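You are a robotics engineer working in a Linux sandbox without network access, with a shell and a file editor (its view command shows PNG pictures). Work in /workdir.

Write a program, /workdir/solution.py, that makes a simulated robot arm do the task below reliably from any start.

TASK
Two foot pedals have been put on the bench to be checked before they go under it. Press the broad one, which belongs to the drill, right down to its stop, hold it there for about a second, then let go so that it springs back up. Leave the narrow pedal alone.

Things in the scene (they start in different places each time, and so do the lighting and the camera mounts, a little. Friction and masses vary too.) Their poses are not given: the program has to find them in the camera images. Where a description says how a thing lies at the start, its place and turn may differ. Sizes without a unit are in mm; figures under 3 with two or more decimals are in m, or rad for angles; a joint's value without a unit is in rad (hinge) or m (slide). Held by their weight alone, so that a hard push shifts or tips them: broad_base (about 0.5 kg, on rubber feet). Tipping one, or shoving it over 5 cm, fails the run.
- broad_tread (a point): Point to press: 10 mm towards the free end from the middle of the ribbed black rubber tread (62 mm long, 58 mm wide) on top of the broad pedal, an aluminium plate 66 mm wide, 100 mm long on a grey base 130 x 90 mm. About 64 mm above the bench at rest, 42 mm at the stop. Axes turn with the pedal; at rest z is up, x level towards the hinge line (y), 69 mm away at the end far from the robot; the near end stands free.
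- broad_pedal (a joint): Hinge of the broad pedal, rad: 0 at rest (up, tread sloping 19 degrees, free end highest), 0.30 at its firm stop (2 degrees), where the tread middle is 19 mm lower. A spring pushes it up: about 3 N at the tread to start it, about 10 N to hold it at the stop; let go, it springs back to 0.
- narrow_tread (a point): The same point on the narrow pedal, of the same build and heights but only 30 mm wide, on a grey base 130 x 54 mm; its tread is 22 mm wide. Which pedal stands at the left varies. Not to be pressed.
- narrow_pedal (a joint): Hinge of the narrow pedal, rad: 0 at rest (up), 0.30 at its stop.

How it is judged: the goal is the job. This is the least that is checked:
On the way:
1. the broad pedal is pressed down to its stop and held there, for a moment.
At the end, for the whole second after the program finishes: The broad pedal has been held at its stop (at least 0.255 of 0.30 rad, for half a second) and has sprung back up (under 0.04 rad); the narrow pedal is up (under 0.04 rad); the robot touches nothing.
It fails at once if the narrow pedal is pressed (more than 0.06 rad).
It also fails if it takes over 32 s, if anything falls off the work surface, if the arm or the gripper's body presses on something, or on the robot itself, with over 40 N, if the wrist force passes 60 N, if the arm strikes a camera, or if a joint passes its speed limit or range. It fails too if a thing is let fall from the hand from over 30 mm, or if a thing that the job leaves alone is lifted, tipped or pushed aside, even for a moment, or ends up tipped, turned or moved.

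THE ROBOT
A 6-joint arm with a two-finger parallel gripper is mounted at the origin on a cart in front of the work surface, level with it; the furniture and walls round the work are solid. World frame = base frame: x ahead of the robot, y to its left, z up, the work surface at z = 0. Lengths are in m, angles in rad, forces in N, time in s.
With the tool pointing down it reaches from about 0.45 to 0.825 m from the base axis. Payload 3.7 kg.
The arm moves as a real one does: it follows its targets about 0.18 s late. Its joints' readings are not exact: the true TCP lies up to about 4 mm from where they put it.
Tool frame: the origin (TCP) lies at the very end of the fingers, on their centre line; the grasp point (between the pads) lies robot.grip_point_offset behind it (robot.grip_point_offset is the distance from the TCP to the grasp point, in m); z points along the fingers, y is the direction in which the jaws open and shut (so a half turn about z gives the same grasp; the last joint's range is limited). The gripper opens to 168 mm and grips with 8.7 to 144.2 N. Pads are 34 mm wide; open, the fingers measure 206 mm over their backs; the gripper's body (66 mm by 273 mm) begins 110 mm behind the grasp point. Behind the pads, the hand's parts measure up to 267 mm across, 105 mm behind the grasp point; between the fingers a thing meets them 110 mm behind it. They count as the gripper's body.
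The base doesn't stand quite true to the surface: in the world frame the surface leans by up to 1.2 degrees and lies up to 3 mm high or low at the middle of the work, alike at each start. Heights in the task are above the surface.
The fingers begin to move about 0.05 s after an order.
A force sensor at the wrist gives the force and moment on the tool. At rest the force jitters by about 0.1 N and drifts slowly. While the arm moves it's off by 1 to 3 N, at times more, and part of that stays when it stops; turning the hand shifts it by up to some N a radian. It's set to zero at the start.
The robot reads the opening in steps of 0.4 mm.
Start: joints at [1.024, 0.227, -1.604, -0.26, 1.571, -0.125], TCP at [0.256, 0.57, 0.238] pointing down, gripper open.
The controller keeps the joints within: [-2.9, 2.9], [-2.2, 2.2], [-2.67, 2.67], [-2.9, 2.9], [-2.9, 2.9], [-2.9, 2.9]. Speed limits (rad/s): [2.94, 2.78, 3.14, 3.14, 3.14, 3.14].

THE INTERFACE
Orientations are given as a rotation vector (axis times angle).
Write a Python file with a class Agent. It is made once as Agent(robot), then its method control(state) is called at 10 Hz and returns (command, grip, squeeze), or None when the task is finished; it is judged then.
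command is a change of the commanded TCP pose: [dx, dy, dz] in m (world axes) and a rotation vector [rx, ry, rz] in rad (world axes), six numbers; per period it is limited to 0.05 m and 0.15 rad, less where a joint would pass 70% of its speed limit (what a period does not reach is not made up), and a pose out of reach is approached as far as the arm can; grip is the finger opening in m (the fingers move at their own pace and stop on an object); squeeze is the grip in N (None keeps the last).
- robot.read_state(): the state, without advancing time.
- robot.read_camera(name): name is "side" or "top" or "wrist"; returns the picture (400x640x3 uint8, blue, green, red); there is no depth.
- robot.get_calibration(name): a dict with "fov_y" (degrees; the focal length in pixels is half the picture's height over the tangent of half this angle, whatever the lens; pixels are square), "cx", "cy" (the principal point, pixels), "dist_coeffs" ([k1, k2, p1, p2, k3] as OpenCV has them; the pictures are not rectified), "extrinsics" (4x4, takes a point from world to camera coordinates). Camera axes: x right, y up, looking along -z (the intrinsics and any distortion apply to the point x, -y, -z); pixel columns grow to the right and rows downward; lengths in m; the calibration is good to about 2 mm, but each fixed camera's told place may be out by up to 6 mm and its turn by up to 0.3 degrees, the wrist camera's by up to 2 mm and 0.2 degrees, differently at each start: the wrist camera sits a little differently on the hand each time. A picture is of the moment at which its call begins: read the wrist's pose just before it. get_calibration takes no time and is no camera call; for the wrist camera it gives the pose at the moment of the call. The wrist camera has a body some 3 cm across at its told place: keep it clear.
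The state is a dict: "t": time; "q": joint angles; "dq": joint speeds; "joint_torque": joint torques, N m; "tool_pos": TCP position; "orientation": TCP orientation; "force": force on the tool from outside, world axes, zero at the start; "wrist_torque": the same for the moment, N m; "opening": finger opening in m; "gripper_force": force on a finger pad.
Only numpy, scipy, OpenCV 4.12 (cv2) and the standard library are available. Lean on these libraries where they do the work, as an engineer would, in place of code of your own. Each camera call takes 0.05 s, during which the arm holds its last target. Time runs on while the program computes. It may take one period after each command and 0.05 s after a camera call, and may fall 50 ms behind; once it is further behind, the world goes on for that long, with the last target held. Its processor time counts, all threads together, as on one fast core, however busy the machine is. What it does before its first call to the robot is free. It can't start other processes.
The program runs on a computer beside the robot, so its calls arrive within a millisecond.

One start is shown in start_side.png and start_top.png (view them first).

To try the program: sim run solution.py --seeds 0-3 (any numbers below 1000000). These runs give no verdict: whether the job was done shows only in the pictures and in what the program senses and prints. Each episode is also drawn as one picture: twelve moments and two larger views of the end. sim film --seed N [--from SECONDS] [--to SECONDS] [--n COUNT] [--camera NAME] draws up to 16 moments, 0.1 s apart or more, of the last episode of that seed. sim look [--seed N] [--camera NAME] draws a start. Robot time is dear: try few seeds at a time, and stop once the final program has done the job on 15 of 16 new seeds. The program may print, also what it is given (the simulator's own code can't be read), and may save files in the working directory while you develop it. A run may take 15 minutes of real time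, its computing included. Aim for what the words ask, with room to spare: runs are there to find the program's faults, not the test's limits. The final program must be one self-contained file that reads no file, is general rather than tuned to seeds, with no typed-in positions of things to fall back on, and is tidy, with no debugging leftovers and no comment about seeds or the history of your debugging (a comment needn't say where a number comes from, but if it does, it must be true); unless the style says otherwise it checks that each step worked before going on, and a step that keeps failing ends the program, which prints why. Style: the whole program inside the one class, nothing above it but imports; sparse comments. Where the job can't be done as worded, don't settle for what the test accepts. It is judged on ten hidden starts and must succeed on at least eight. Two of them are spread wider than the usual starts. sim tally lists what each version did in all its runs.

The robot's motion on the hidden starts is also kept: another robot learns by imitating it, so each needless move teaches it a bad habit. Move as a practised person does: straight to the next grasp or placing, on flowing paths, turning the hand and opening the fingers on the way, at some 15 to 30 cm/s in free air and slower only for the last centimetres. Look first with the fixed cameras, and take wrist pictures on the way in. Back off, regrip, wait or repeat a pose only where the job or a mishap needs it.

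View /workdir/start_side.png

View /workdir/start_top.png

```bash
cd /workdir; ls -la; sim --help; sim run --help; sim look --help; sim film --help
```

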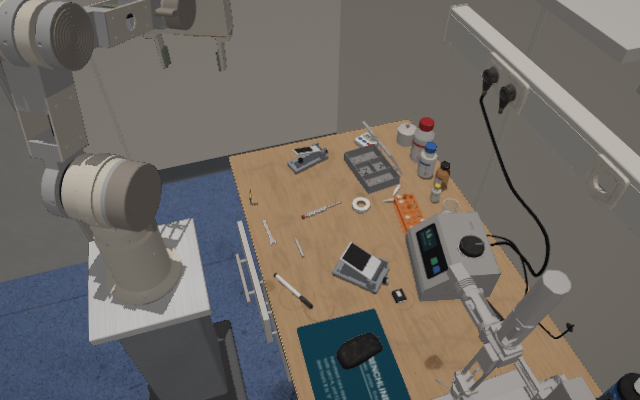

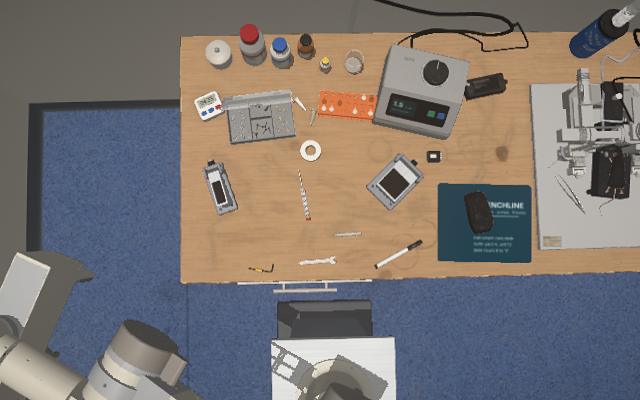

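```text
total 664
drwxr-xr-x  3 agent agent   4096 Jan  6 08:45 .
drwxr-xr-x 23 root  root    4096 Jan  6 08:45 ..
drwxr-xr-x  2 agent agent   4096 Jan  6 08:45 pics
-rw-r--r--  1 agent agent 313740 Jan  1  1970 start_side.png
-rw-r--r--  1 agent agent 350965 Jan  1  1970 start_top.png
usage: sim [-h] {run,look,film,tally} ...

positional arguments:
  {run,look,film,tally}

options:
  -h, --help            show this help message and exit
usage: sim run [-h] [--seeds SEEDS] [--film] program

positional arguments:
  program

options:
  -h, --help     show this help message and exit
  --seeds SEEDS
  --film
usage: sim look [-h] [--seed SEED] [--camera CAMERA]

options:
  -h, --help       show this help message and exit
  --seed SEED
  --camera CAMERA
usage: sim film [-h] [--seed SEED] [--from START] [--to STOP] [--n N]
                [--camera CAMERA]

options:
  -h, --help       show this help message and exit
  --seed SEED
  --from START
  --to STOP
  --n N
  --camera CAMERA
```

```bash
cd /workdir; for s in 0 1 2; do sim look --seed $s; done; ls pics; sim tally; python3 -c "import cv2,scipy;print(cv2.__version__,scipy.__version__)"; nproc
python3 -c "
import cv2
a=cv2.imread('start_top.png');b=cv2.imread('start_side.png')
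f=lambda i,x,y:cv2.resize(i[y-45:y+45,x-45:x+45],None,fx=6,fy=6,interpolation=cv2.INTER_CUBIC)
cv2.imwrite('z.png',cv2.vconcat([cv2.hconcat([f(a,395,180),f(a,220,188)]),cv2.hconcat([f(b,362,267),f(b,308,158)])]))"
```

View /workdir/z.png

```text
picture: /workdir/pics/look_1.png
picture: /workdir/pics/look_2.png
picture: /workdir/pics/look_3.png
look_1.png
look_2.png
look_3.png
no runs yet
4.12.0 1.16.1
4
```

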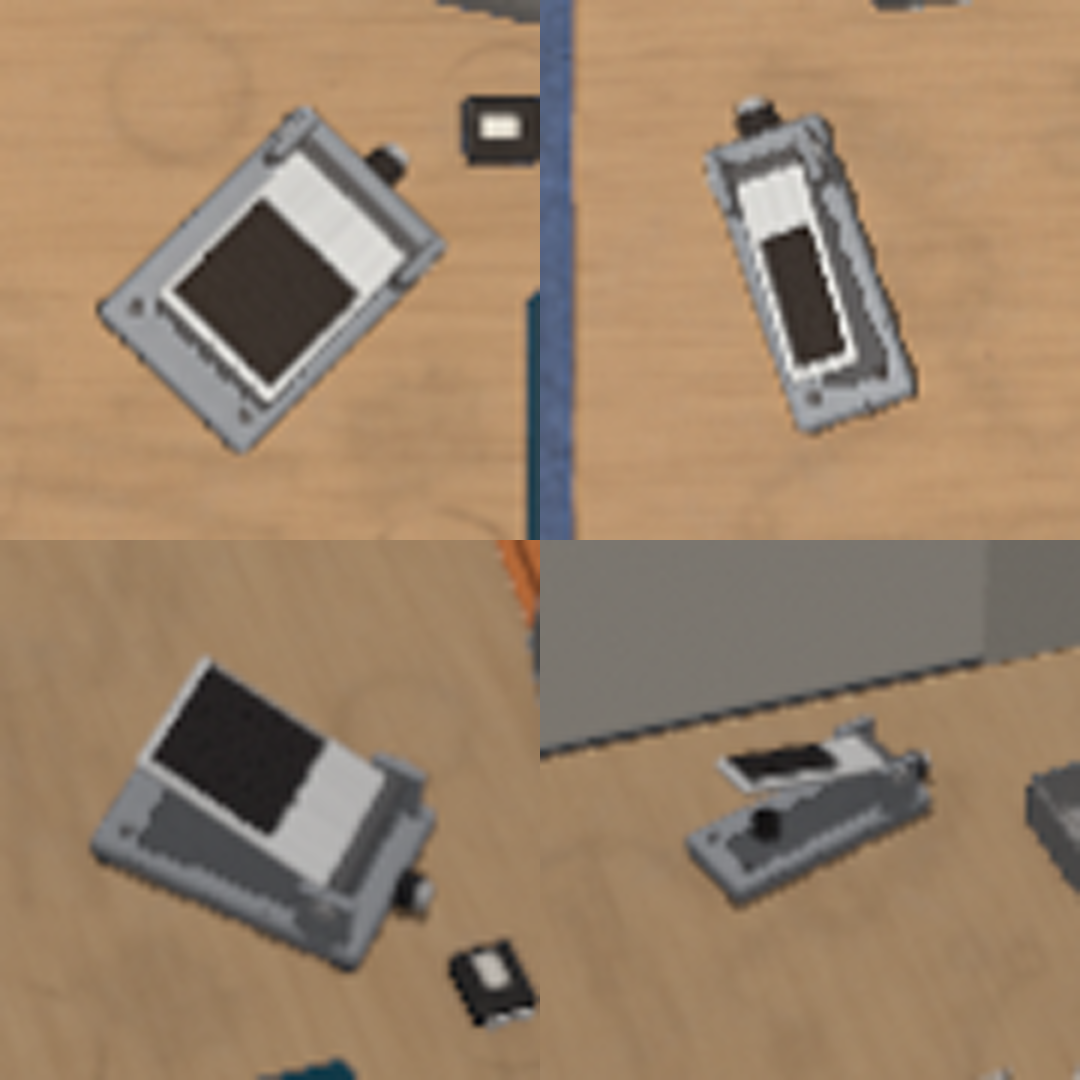

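View /workdir/pics/look_1.png

View /workdir/pics/look_2.png

View /workdir/pics/look_3.png

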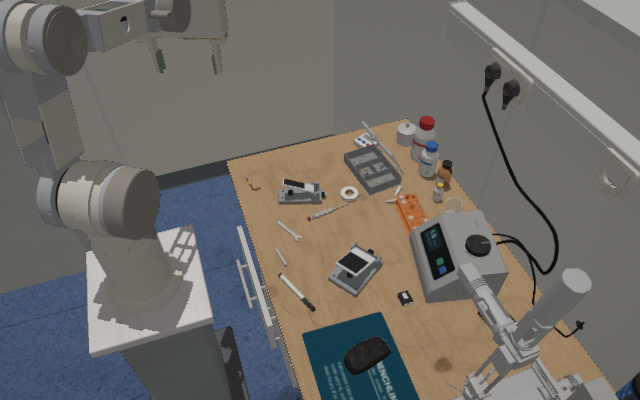

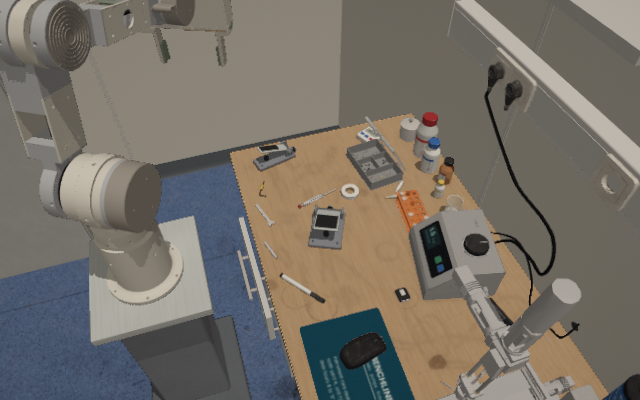

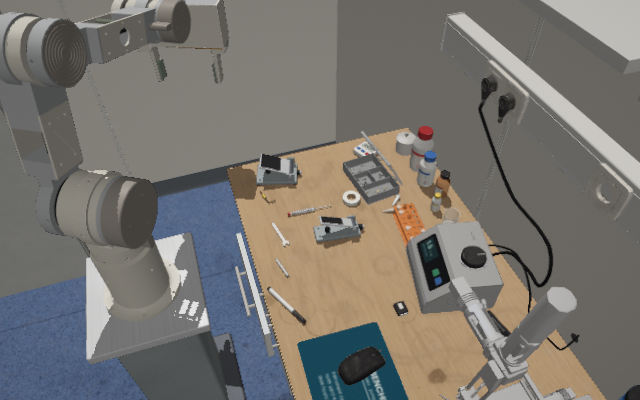

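```bash
cd /workdir; mkdir -p data; cat > cap.py <<'E'
import numpy as np, pickle, os, time
class Agent:
    def __init__(s, robot):
        s.r=robot
    def control(s, st):
        d={'state':st,'off':s.r.grip_point_offset}
        for n in ('top','side','wrist'):
            d[n]=(s.r.read_camera(n), s.r.get_calibration(n))
        import hashlib
        h=hashlib.md5(d['top'][0].tobytes()).hexdigest()[:6]
        pickle.dump(d,open(f'data/c_{h}.pkl','wb'))
        print(h)
        return None
E
time sim run cap.py --seeds 0-11; ls data; python3 -c "
import pickle,glob,numpy as np
np.set_printoptions(precision=4,suppress=True)
d=pickle.load(open(sorted(glob.glob('data/*.pkl'))[0],'rb'))
print(d['state'],d['off'])
for n in ('top','side','wrist'): print(n,d[n][1]); print(np.linalg.inv(d[n][1]['extrinsics']))
"
```

```text
seed 0: ran (1.45 s)
  peaks (forces smoothed over 0.04 s; joint_speed as a share of its limit): {'wrist_N': 0.04, 'joint_speed': 0.0}
  printed:
    687c77
seed 1: ran (1.45 s)
  peaks (forces smoothed over 0.04 s; joint_speed as a share of its limit): {'wrist_N': 0.04, 'joint_speed': 0.0}
  printed:
    cb71b9
seed 2: ran (1.52 s, 0.07 s of it while the program computed)
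  peaks (forces smoothed over 0.04 s; joint_speed as a share of its limit): {'wrist_N': 0.04, 'joint_speed': 0.0}
  printed:
    f75b68
seed 3: ran (1.45 s)
  peaks (forces smoothed over 0.04 s; joint_speed as a share of its limit): {'wrist_N': 0.04, 'joint_speed': 0.0}
  printed:
    9c923a
seed 4: ran (1.45 s)
  peaks (forces smoothed over 0.04 s; joint_speed as a share of its limit): {'wrist_N': 0.04, 'joint_speed': 0.0}
  printed:
    ffe2d6
seed 5: ran (1.5 s, 0.05 s of it while the program computed)
  peaks (forces smoothed over 0.04 s; joint_speed as a share of its limit): {'wrist_N': 0.04, 'joint_speed': 0.0}
  printed:
    2f000c
seed 6: ran (1.45 s)
  peaks (forces smoothed over 0.04 s; joint_speed as a share of its limit): {'wrist_N': 0.04, 'joint_speed': 0.0}
  printed:
    a4ab37
seed 7: ran (1.45 s)
  peaks (forces smoothed over 0.04 s; joint_speed as a share of its limit): {'wrist_N': 0.04, 'joint_speed': 0.0}
  printed:
    265650
seed 8: ran (1.45 s)
  peaks (forces smoothed over 0.04 s; joint_speed as a share of its limit): {'wrist_N': 0.04, 'joint_speed': 0.0}
  printed:
    8f5f51
seed 9: ran (1.55 s, 0.1 s of it while the program computed)
  peaks (forces smoothed over 0.04 s; joint_speed as a share of its limit): {'wrist_N': 0.04, 'joint_speed': 0.0}
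  printed:
    44e821
seed 10: ran (1.57 s, 0.12 s of it while the program computed)
  peaks (forces smoothed over 0.04 s; joint_speed as a share of its limit): {'wrist_N': 0.04, 'joint_speed': 0.0}
  printed:
    866185
seed 11: ran (1.45 s)
  peaks (forces smoothed over 0.04 s; joint_speed as a share of its limit): {'wrist_N': 0.04, 'joint_speed': 0.0}
  printed:
    a9019d
12 run
c_265650.pkl
c_2f000c.pkl
c_44e821.pkl
c_687c77.pkl
c_866185.pkl
c_8f5f51.pkl
c_9c923a.pkl
c_a4ab37.pkl
c_a9019d.pkl
c_cb71b9.pkl
c_f75b68.pkl
c_ffe2d6.pkl
{'t': 0.0, 'q': array([ 1.0239,  0.2266, -1.6042, -0.2595,  1.5708, -0.1251]), 'dq': array([-0.0004, -0.0002, -0.0003, -0.0005,  0.001 , -0.0009]), 'joint_torque': array([  0.0609, -50.5057,  36.8866,  -8.719 ,  -0.0444,  -0.039 ]), 'tool_pos': array([0.2558, 0.5701, 0.2383]), 'orientation': array([ 2.6371,  1.7071, -0.0008]), 'force': array([0., 0., 0.]), 'wrist_torque': array([ 0.0081, -0.0028, -0.0075]), 'gripper_force': 0.0, 'opening': 0.167926} 0.0115
top {'fov_y': 40.838410380252135, 'cx': 312.4347349287938, 'cy': 199.1230056964016, 'dist_coeffs': array([-0.0589,  0.    ,  0.    ,  0.    ,  0.    ]), 'extrinsics': array([[-0.0159, -0.9998,  0.0119,  0.0417],
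       [ 0.9981, -0.0152,  0.06  , -0.4943],
       [-0.0598,  0.0128,  0.9981, -1.3598],
       [ 0.    ,  0.    ,  0.    ,  1.    ]])}
[[-0.0159  0.9981 -0.0598  0.4127]
 [-0.9998 -0.0152  0.0128  0.0517]
 [ 0.0119  0.06    0.9981  1.3864]
 [ 0.      0.      0.      1.    ]]
side {'fov_y': 45.38940931601872, 'cx': 318.2938613758124, 'cy': 200.20633915267533, 'dist_coeffs': array([-0.0558,  0.    ,  0.    ,  0.    ,  0.    ]), 'extrinsics': array([[ 0.957 , -0.2896,  0.0158, -0.4617],
       [ 0.195 ,  0.6829,  0.704 , -0.1922],
       [-0.2147, -0.6707,  0.71  , -1.2425],
       [ 0.    ,  0.    ,  0.    ,  1.    ]])}
[[ 0.957   0.195  -0.2147  0.2126]
 [-0.2896  0.6829 -0.6707 -0.8358]
 [ 0.0158  0.704   0.71    1.0247]
 [ 0.      0.      0.      1.    ]]
wrist {'fov_y': 70.28677953028308, 'cx': 321.15499593023475, 'cy': 202.10927978304412, 'dist_coeffs': array([-0.007,  0.   ,  0.   ,  0.   ,  0.   ]), 'extrinsics': array([[ 0.9122, -0.4098, -0.    , -0.0182],
       [ 0.3941,  0.8771, -0.2746, -0.5649],
       [ 0.1125,  0.2505,  0.9616, -0.6368],
       [ 0.    ,  0.    ,  0.    ,  1.    ]])}
[[ 0.9122  0.3941  0.1125  0.3109]
 [-0.4098  0.8771  0.2505  0.6475]
 [-0.     -0.2746  0.9616  0.4572]
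 [ 0.      0.      0.      1.    ]]

real	0m51.640s
user	0m0.057s
sys	0m0.045s
```

```bash
cd /workdir; python3 -c "
import pickle,glob,numpy as np,cv2
ims=[pickle.load(open(f,'rb'))['top'][0][20:300,150:570] for f in sorted(glob.glob('data/c_*.pkl'))]
cv2.imwrite('z.png',cv2.vconcat([cv2.hconcat(ims[i:i+3]) for i in range(0,12,3)]))
cv2.imwrite('w.png',pickle.load(open('data/c_687c77.pkl','rb'))['wrist'][0])
"
```

View /workdir/z.png

View /workdir/w.png

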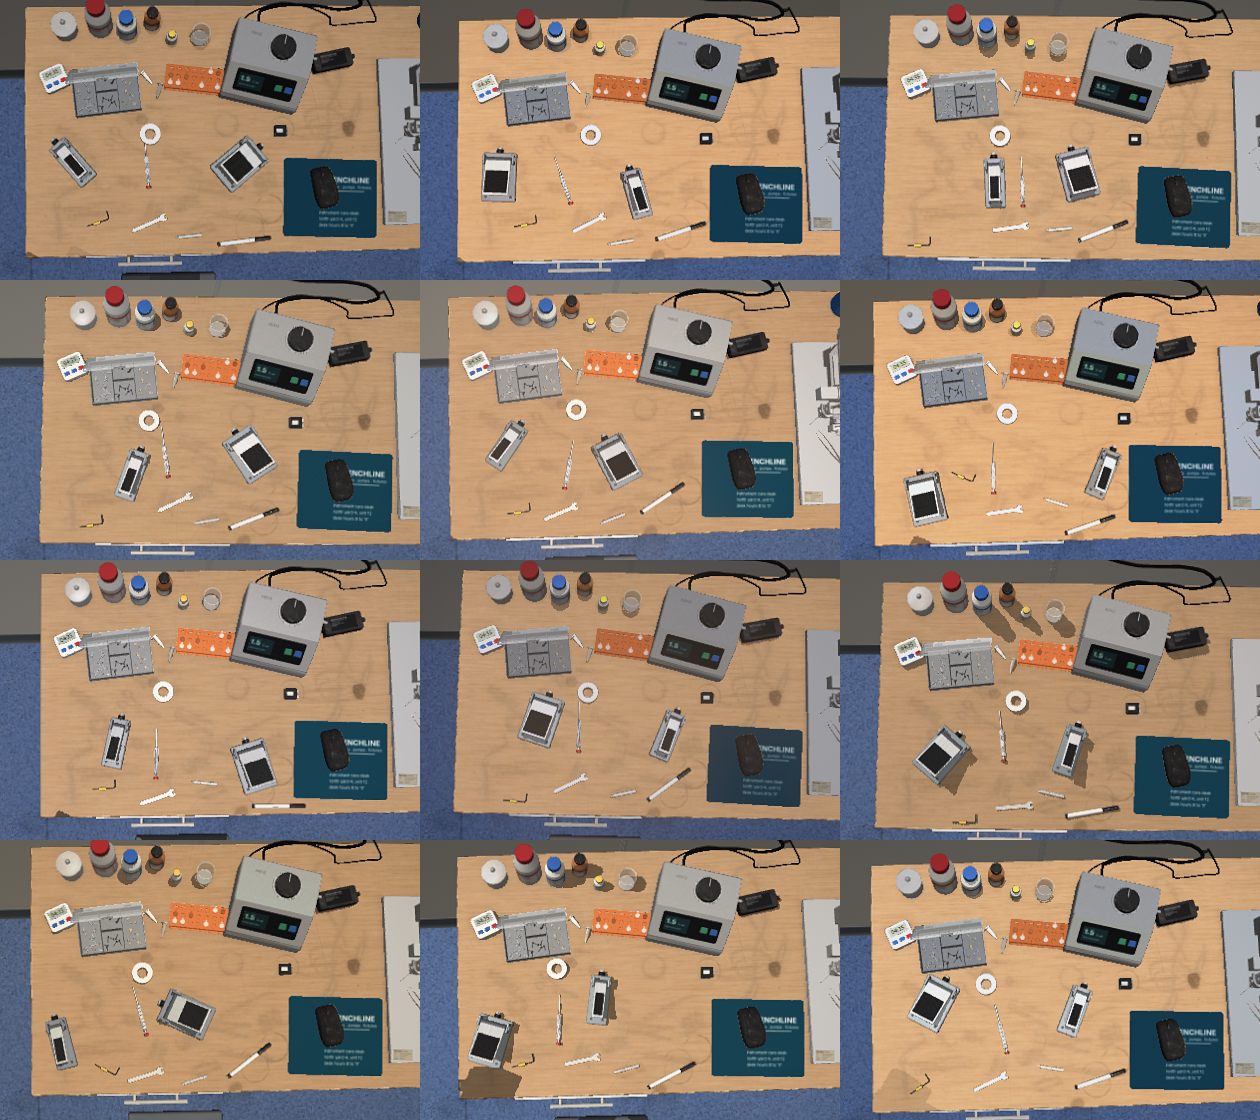

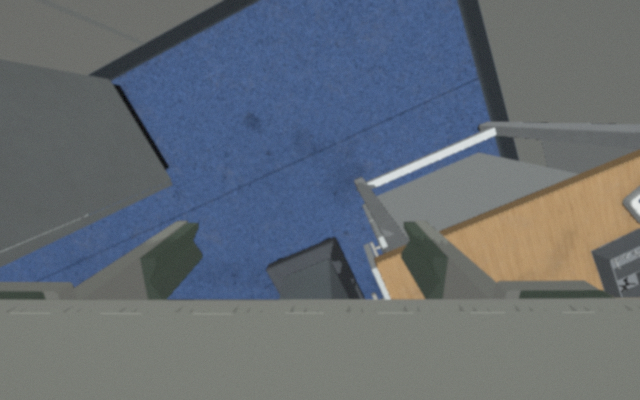

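```bash
cd /workdir; cat > solution.py <<'E'
import cv2
import numpy as np
from scipy.ndimage import map_coordinates
from scipy.optimize import least_squares
from scipy.spatial.transform import Rotation


class Agent:
    """Presses the broad pedal to its stop with closed fingertips, holds it, and lets it up.

    A pedal pose is (x, y, z, yaw) of the point to press at rest. On the pedal, u runs from
    that point along the plate towards the hinge and v across the plate.
    """

    DT = 0.1

    TREAD_U = (-0.021, 0.041)
    TREAD_HALF_WIDTH = 0.029
    REST_HEIGHT = 0.064
    REST_SLOPE = np.radians(19)
    STOP_ANGLE = 0.30
    HINGE_U, HINGE_DEPTH = 0.075, 0.007

    def __init__(self, robot):
        self.robot = robot

    # ---------------------------------------------------------------- geometry

    def on_pedal(self, pose, u, v, angle=0.0):
        """World position of points (u, v) in the tread's plane, at a hinge angle."""
        def from_hinge(u, slope):
            along = u - self.HINGE_U
            return (along * np.cos(slope) + self.HINGE_DEPTH * np.sin(slope),
                    -along * np.sin(slope) + self.HINGE_DEPTH * np.cos(slope))

        x0, z0 = from_hinge(0.0, self.REST_SLOPE)
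        x, z = from_hinge(u, self.REST_SLOPE - angle)
        c, s = np.cos(pose[3]), np.sin(pose[3])
        return pose[:3] + np.stack([c * (x - x0) - s * v, s * (x - x0) + c * v, z - z0], -1)

    # ------------------------------------------------------------------ vision

    def look(self, name):
        cal = self.robot.get_calibration(name)
        picture = self.robot.read_camera(name)
        f = picture.shape[0] / 2 / np.tan(np.radians(cal["fov_y"]) / 2)
        pose = np.diag([1.0, -1.0, -1.0]) @ np.asarray(cal["extrinsics"])[:3]
        return {"grey": cv2.cvtColor(picture, cv2.COLOR_BGR2GRAY),
                "K": np.array([[f, 0, cal["cx"]], [0, f, cal["cy"]], [0, 0, 1]]),
                "dist": np.asarray(cal["dist_coeffs"], float),
                "R": pose[:, :3], "t": pose[:, 3]}

    @staticmethod
    def project(view, points):
        local = points.reshape(-1, 3) @ view["R"].T + view["t"]
        pixels, _ = cv2.projectPoints(local, np.zeros(3), np.zeros(3), view["K"], view["dist"])
        return pixels.reshape(*points.shape[:-1], 2)

    @staticmethod
    def onto_level(view, pixels, z):
        flat = cv2.undistortPoints(pixels.astype(float).reshape(-1, 1, 2), view["K"], view["dist"])
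        rays = cv2.convertPointsToHomogeneous(flat)[:, 0] @ view["R"]
        eye = -view["R"].T @ view["t"]
        return eye + rays * ((z - eye[2]) / rays[:, 2:])

    @staticmethod
    def sample(view, pixels):
        return map_coordinates(view["grey"], [pixels[..., 1], pixels[..., 0]], float,
                               order=1, mode="nearest")

    def likeness(self, view, pose):
        """Correlation of the picture with a broad dark tread on a bright plate."""
        near, far = self.TREAD_U
        side = self.TREAD_HALF_WIDTH
        tread = np.mgrid[near + 0.004:far - 0.004:7j, 0.004 - side:side - 0.004:7j]
        bare = np.mgrid[far + 0.006:far + 0.018:3j, 0.003 - side:side - 0.003:9j]
        rims = np.mgrid[near:far:8j, -side - 0.002:side + 0.002:2j]
        uv = np.hstack([part.reshape(2, -1) for part in (tread, bare, rims)])
        bright = np.arange(uv.shape[1]) >= tread[0].size
        seen = self.sample(view, self.project(view, self.on_pedal(pose, *uv)))
        return np.corrcoef(seen, bright)[0, 1] if seen.std() > 5 else 0.0

    def dark_squares(self, view):
        """Poses suggested by dark patches of about the broad tread's size."""
        found = []
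        for level in range(30, 160, 15):
            dark = (view["grey"] < level).astype(np.uint8)
            dark = cv2.morphologyEx(dark, cv2.MORPH_OPEN, np.ones((5, 5), np.uint8))
            for outline in cv2.findContours(dark, cv2.RETR_LIST, cv2.CHAIN_APPROX_SIMPLE)[0]:
                if not 150 < cv2.contourArea(outline) < 1500:
                    continue
                flat = self.onto_level(view, outline, self.REST_HEIGHT)[:, :2].astype(np.float32)
                centre, size, turn = cv2.minAreaRect(flat)
                if (0.044 < min(size) and max(size) < 0.072
                        and cv2.contourArea(flat) > 0.75 * size[0] * size[1]):
                    for yaw in np.radians(turn + np.array([-180, -90, 0, 90])):
                        pose = np.array([*centre, self.REST_HEIGHT, yaw])
                        middle = self.on_pedal(pose, np.mean(self.TREAD_U), 0.0)
                        pose[:2] -= middle[:2] - pose[:2]
                        found.append(pose)
        return found

    def tread_outline(self, pose, angle=0.0, grown=0.0):
        """Points along the tread's four sides, shaped (4, n, 3)."""
        near, far = self.TREAD_U
        side = self.TREAD_HALF_WIDTH
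        along = np.linspace(near + 0.004, far - 0.004, 12)
        across = np.linspace(0.004 - side, side - 0.004, 12)
        one = np.ones(12)
        u = np.array([along, along, one * (near - grown), one * (far + grown)])
        v = np.array([one * (side + grown), -one * (side + grown), across, across])
        return self.on_pedal(pose, u, v, angle)

    def tread_edges(self, view, pose, angle, reach):
        """First dark-to-bright step going outwards across the expected outline."""
        outline = self.project(view, self.tread_outline(pose, angle))
        outward = self.project(view, self.tread_outline(pose, angle, 0.001)) - outline
        steps = np.linspace(-reach, reach, 81) / 0.001
        pixels = outline[:, :, None] + steps[:, None] * outward[:, :, None]
        profile = self.sample(view, pixels)
        dark, bright = np.median(profile[..., 0]), np.percentile(profile.max(-1), 75)
        lit = profile > dark + 0.45 * (bright - dark)
        first = lit.argmax(-1)
        edges = outline + steps[first][..., None] * outward
        inside = ((edges > 2) & (edges < np.array(view["grey"].shape[::-1]) - 3)).all(-1)
        valid = inside & (first > 0) & (bright - dark > 30)
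        return edges, valid

    def fit_pose(self, view, guess, reach, height_slack):
        """Pose that lays the tread's outline on its edges, and the matching share of each side."""
        def misfit(pose):
            outline = self.project(view, self.tread_outline(pose))
            way = outline[:, -1:] - outline[:, :1]
            off = edges - outline
            return (way[..., 0] * off[..., 1] - way[..., 1] * off[..., 0]) / np.linalg.norm(way, axis=-1)

        def residuals(pose):
            return np.append(misfit(pose)[valid], (pose[2] - guess[2]) / height_slack)

        pose = guess
        for band in (reach, 0.006):
            edges, valid = self.tread_edges(view, pose, 0.0, band)
            pose = least_squares(residuals, pose, loss="soft_l1", f_scale=0.5, max_nfev=15,
                                 x_scale=[0.001, 0.001, 0.001, 0.03], ftol=1e-3).x
        return pose, (valid & (abs(misfit(pose)) < 1.5)).mean(1)
E
cat > vt.py <<'E'
import pickle,glob,time,cv2,numpy as np
from solution import Agent
np.set_printoptions(precision=4,suppress=True)
class R:
    def __init__(s,d): s.d=d
    def get_calibration(s,n): return s.d[n][1]
    def read_camera(s,n): return s.d[n][0]
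tiles=[]
for f in sorted(glob.glob('data/c_*.pkl')):
    d=pickle.load(open(f,'rb')); a=Agent(R(d))
    for cam in ('top','side'):
        t=time.process_time(); v=a.look(cam); c=a.dark_squares(v); sc=np.array([a.likeness(v,p) for p in c])
        if not len(c): print('   none'); continue
        b=c[sc.argmax()]
        oth=[s for s,p in zip(sc,c) if np.linalg.norm(p[:2]-b[:2])>.04]
        oy=[s for s,p in zip(sc,c) if np.cos(p[3]-b[3])<.5]
        p,sh=a.fit_pose(v,b,.008,.0002)
        print(f[7:13],cam,len(c),'%.2f oth %.2f yaw %.2f'%(sc.max(),max(oth,default=0),max(oy)),p,sh,'%.2f r %.3f'%(a.likeness(v,p),np.hypot(*p[:2])),'t %.3f'%(time.process_time()-t))
        if cam=='top':
            px=a.project(v,a.tread_outline(p)).reshape(-1,2); x,y=px.mean(0).astype(int)
            im=cv2.resize(d[cam][0][y-35:y+35,x-35:x+35],None,fx=4,fy=4,interpolation=cv2.INTER_CUBIC)
            for q in px: cv2.circle(im,tuple(((q-[x-35,y-35]+.5)*4).astype(int).tolist()),1,(0,0,255),-1)
            cv2.circle(im,tuple(((a.project(v,p[:3])-[x-35,y-35]+.5)*4).astype(int).tolist()),3,(0,255,0),-1)
            tiles.append(im)
cv2.imwrite('z.png',cv2.vconcat([cv2.hconcat(tiles[i:i+4]) for i in range(0,12,4)]))
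E
python3 vt.py
```

View /workdir/z.png

```text
265650 top 56 0.99 oth 0.81 yaw 0.96 [ 0.5168 -0.1456  0.064  -0.885 ] [1. 1. 1. 1.] 0.99 r 0.537 t 0.094
265650 side 24 0.93 oth 0.79 yaw 0.79 [ 0.51   -0.1488  0.064  -0.8883] [1. 1. 1. 1.] 0.98 r 0.531 t 0.055
2f000c top 60 0.99 oth 0.82 yaw 0.98 [ 0.4955  0.2766  0.064  -0.052 ] [1. 1. 1. 1.] 0.99 r 0.567 t 0.074
2f000c side 24 0.76 oth 0.74 yaw 0.74 [ 0.8402 -0.2176  0.064  -1.9668] [0.5833 0.5833 0.6667 0.6667] 0.79 r 0.868 t 0.059
44e821 top 60 0.99 oth 0.82 yaw 0.97 [ 0.5029 -0.1273  0.064   0.2621] [1. 1. 1. 1.] 0.99 r 0.519 t 0.069
44e821 side 32 0.94 oth 0.80 yaw 0.80 [ 0.4894 -0.1312  0.064   0.2658] [1. 1. 1. 1.] 0.97 r 0.507 t 0.063
687c77 top 60 1.00 oth 0.82 yaw 0.97 [ 0.5126 -0.1668  0.064   0.5757] [1. 1. 1. 1.] 1.00 r 0.539 t 0.079
687c77 side 36 0.95 oth 0.80 yaw 0.80 [ 0.5037 -0.1721  0.064   0.5836] [1. 1. 1. 1.] 0.98 r 0.532 t 0.067
866185 top 60 0.99 oth 0.80 yaw 0.98 [ 0.4714 -0.0632  0.064   0.4548] [1. 1. 1. 1.] 0.99 r 0.476 t 0.077
866185 side 24 0.92 oth 0.77 yaw 0.77 [ 0.4685 -0.0614  0.064   0.4456] [1. 1. 1. 1.] 0.95 r 0.472 t 0.059
8f5f51 top 60 0.99 oth 0.80 yaw 0.97 [0.3921 0.2448 0.064  0.2081] [1. 1. 1. 1.] 0.99 r 0.462 t 0.076
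8f5f51 side 28 0.78 oth 0.68 yaw 0.74 [ 0.8394 -0.2304  0.064  -1.9665] [0.4167 0.6667 0.6667 0.5833] 0.78 r 0.870 t 0.056
9c923a top 64 0.99 oth 0.82 yaw 0.99 [ 0.4079 -0.1738  0.064  -1.2647] [1. 1. 1. 1.] 0.99 r 0.443 t 0.074
9c923a side 32 0.95 oth -0.24 yaw 0.77 [ 0.4022 -0.189   0.064   0.2876] [1. 1. 1. 1.] 0.98 r 0.444 t 0.081
a4ab37 top 40 0.99 oth 0.81 yaw 0.95 [ 0.5246  0.1668  0.064  -0.2982] [1. 1. 1. 1.] 0.99 r 0.550 t 0.064
a4ab37 side 36 0.92 oth 0.75 yaw 0.75 [ 0.5301  0.1728  0.064  -0.3087] [1. 1. 1. 1.] 0.95 r 0.558 t 0.064
a9019d top 56 0.98 oth 0.83 yaw 0.97 [ 0.4616  0.2342  0.064  -0.7004] [1. 1. 1. 1.] 0.98 r 0.518 t 0.078
a9019d side 20 0.78 oth -0.24 yaw 0.74 [ 0.8477 -0.2149  0.064  -1.898 ] [0.6667 0.5    0.6667 0.5833] 0.77 r 0.875 t 0.054
cb71b9 top 52 0.99 oth 0.81 yaw 0.98 [ 0.4865 -0.0299  0.064   1.1334] [1. 1. 1. 1.] 0.99 r 0.487 t 0.074
cb71b9 side 12 0.93 oth 0.77 yaw 0.77 [ 0.491 -0.047  0.064  1.138] [1. 1. 1. 1.] 0.98 r 0.493 t 0.059
f75b68 top 48 0.99 oth 0.82 yaw 0.98 [0.4364 0.2993 0.064  1.2561] [1. 1. 1. 1.] 0.99 r 0.529 t 0.072
f75b68 side 28 0.87 oth 0.76 yaw 0.76 [ 0.429   0.317   0.064  -0.3217] [0.5833 1.     1.     1.    ] 0.90 r 0.533 t 0.057
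ffe2d6 top 56 0.99 oth 0.82 yaw 0.98 [ 0.551   0.238   0.064  -0.5091] [1. 1. 1. 1.] 1.00 r 0.600 t 0.073
ffe2d6 side 24 0.90 oth 0.79 yaw 0.79 [ 0.5521  0.2343  0.064  -0.5105] [1. 1. 1. 1.] 0.95 r 0.600 t 0.060
```

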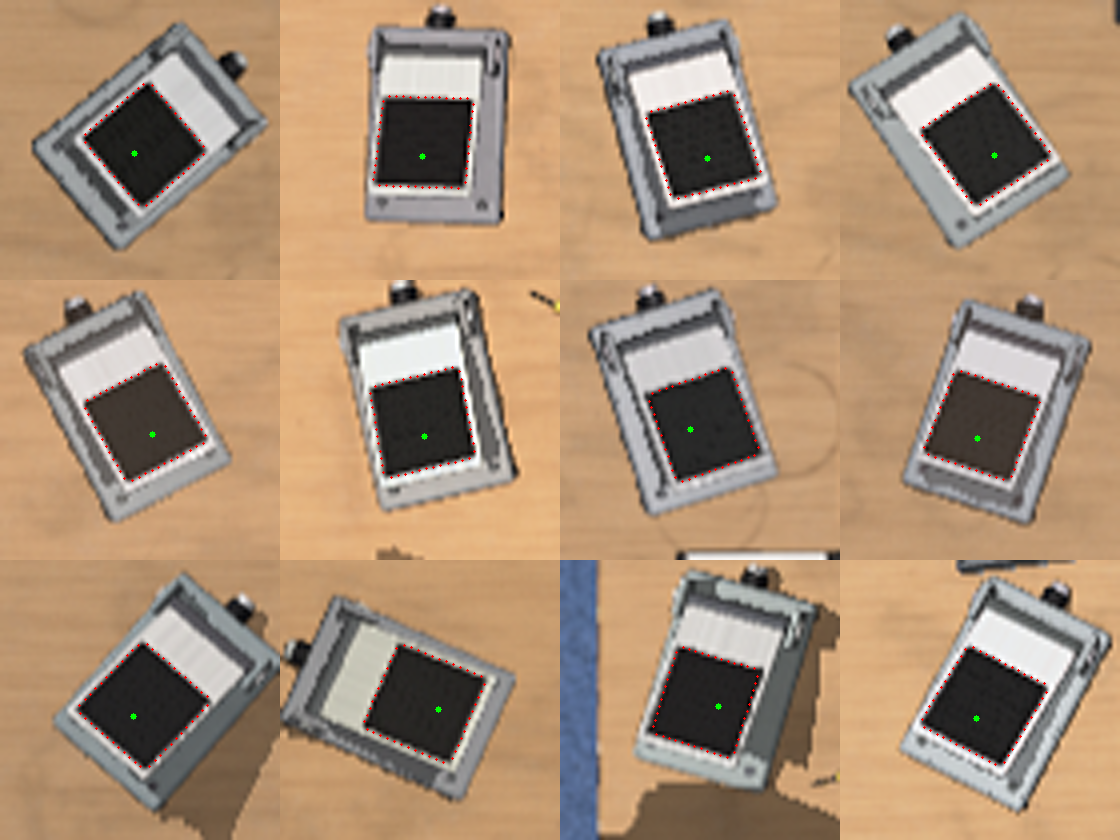

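```bash
cd /workdir; cat > vt2.py <<'E'
import pickle,glob,time,cv2,numpy as np
from solution import Agent
np.set_printoptions(precision=2,suppress=True,linewidth=200)
class R:
    def __init__(s,d): s.d=d
    def get_calibration(s,n): return s.d[n][1]
    def read_camera(s,n): return s.d[n][0]
for f in sorted(glob.glob('data/c_*.pkl')):
    d=pickle.load(open(f,'rb')); a=Agent(R(d))
    v=a.look('top'); c=a.dark_squares(v); sc=np.array([a.likeness(v,p) for p in c])
    i=sc.argmax()//4*4
    out=[]
    for p in c[i:i+4]:
        p,_=a.fit_pose(v,p,.008,.0002)
        s=a.sample(v,a.project(v,a.on_pedal(p,*np.mgrid[.045:.063:7j,-.026:.026:9j])))
        out.append((s.mean(),s.std(),np.percentile(s,20)))
    out=np.array(out); o=np.argsort(-out[:,2]); print(f[7:13],out[o].T.round().tolist(), c[i+o[0]][3].round(2))
    if f[7:13] in('cb71b9','8f5f51','a4ab37'):
        p,_=a.fit_pose(v,c[i+o[0]],.008,.0002)
        print(a.sample(v,a.project(v,a.on_pedal(p,*np.mgrid[.037:.097:21j,0.015:.015:1j]))).ravel().round())
E
python3 vt2.py
```

```text
265650 [[207.0, 147.0, 136.0, 121.0], [3.0, 11.0, 19.0, 37.0], [204.0, 140.0, 116.0, 72.0]] -0.88
2f000c [[227.0, 173.0, 158.0, 146.0], [2.0, 20.0, 22.0, 18.0], [225.0, 154.0, 142.0, 135.0]] -0.08
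44e821 [[235.0, 170.0, 115.0, 133.0], [2.0, 19.0, 31.0, 32.0], [234.0, 155.0, 97.0, 97.0]] 0.25
687c77 [[235.0, 165.0, 162.0, 159.0], [2.0, 15.0, 15.0, 24.0], [234.0, 155.0, 147.0, 140.0]] 0.59
866185 [[219.0, 168.0, 164.0, 136.0], [2.0, 20.0, 13.0, 25.0], [218.0, 156.0, 155.0, 104.0]] 0.46
8f5f51 [[238.0, 179.0, 176.0, 126.0], [1.0, 24.0, 20.0, 34.0], [238.0, 163.0, 157.0, 100.0]] 0.18
[ 29. 112. 226. 241. 238. 238. 237. 237. 238. 238. 236. 191. 120.  88. 110. 164. 177. 169. 133. 143. 178.]
9c923a [[206.0, 168.0, 162.0, 149.0], [2.0, 15.0, 10.0, 35.0], [205.0, 154.0, 154.0, 114.0]] 0.28
a4ab37 [[216.0, 155.0, 141.0, 130.0], [1.0, 16.0, 26.0, 21.0], [215.0, 144.0, 115.0, 113.0]] -0.3
[ 56.  73. 191. 219. 216. 215. 216. 215. 215. 217. 218. 151.  89.  80. 136. 169. 169. 158. 136. 141. 152.]
a9019d [[209.0, 157.0, 147.0, 93.0], [3.0, 12.0, 22.0, 7.0], [206.0, 149.0, 130.0, 90.0]] -0.73
cb71b9 [[197.0, 151.0, 154.0, 108.0], [2.0, 11.0, 23.0, 27.0], [194.0, 143.0, 139.0, 83.0]] 1.13
[ 34.  87. 190. 198. 196. 195. 196. 194. 195. 195. 199. 150. 100.  84.  67. 144. 151. 148. 135.  96. 162.]
f75b68 [[213.0, 173.0, 173.0, 94.0], [3.0, 15.0, 27.0, 19.0], [211.0, 168.0, 154.0, 79.0]] -0.31
ffe2d6 [[235.0, 181.0, 187.0, 149.0], [1.0, 17.0, 24.0, 34.0], [234.0, 170.0, 162.0, 122.0]] -0.5
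```

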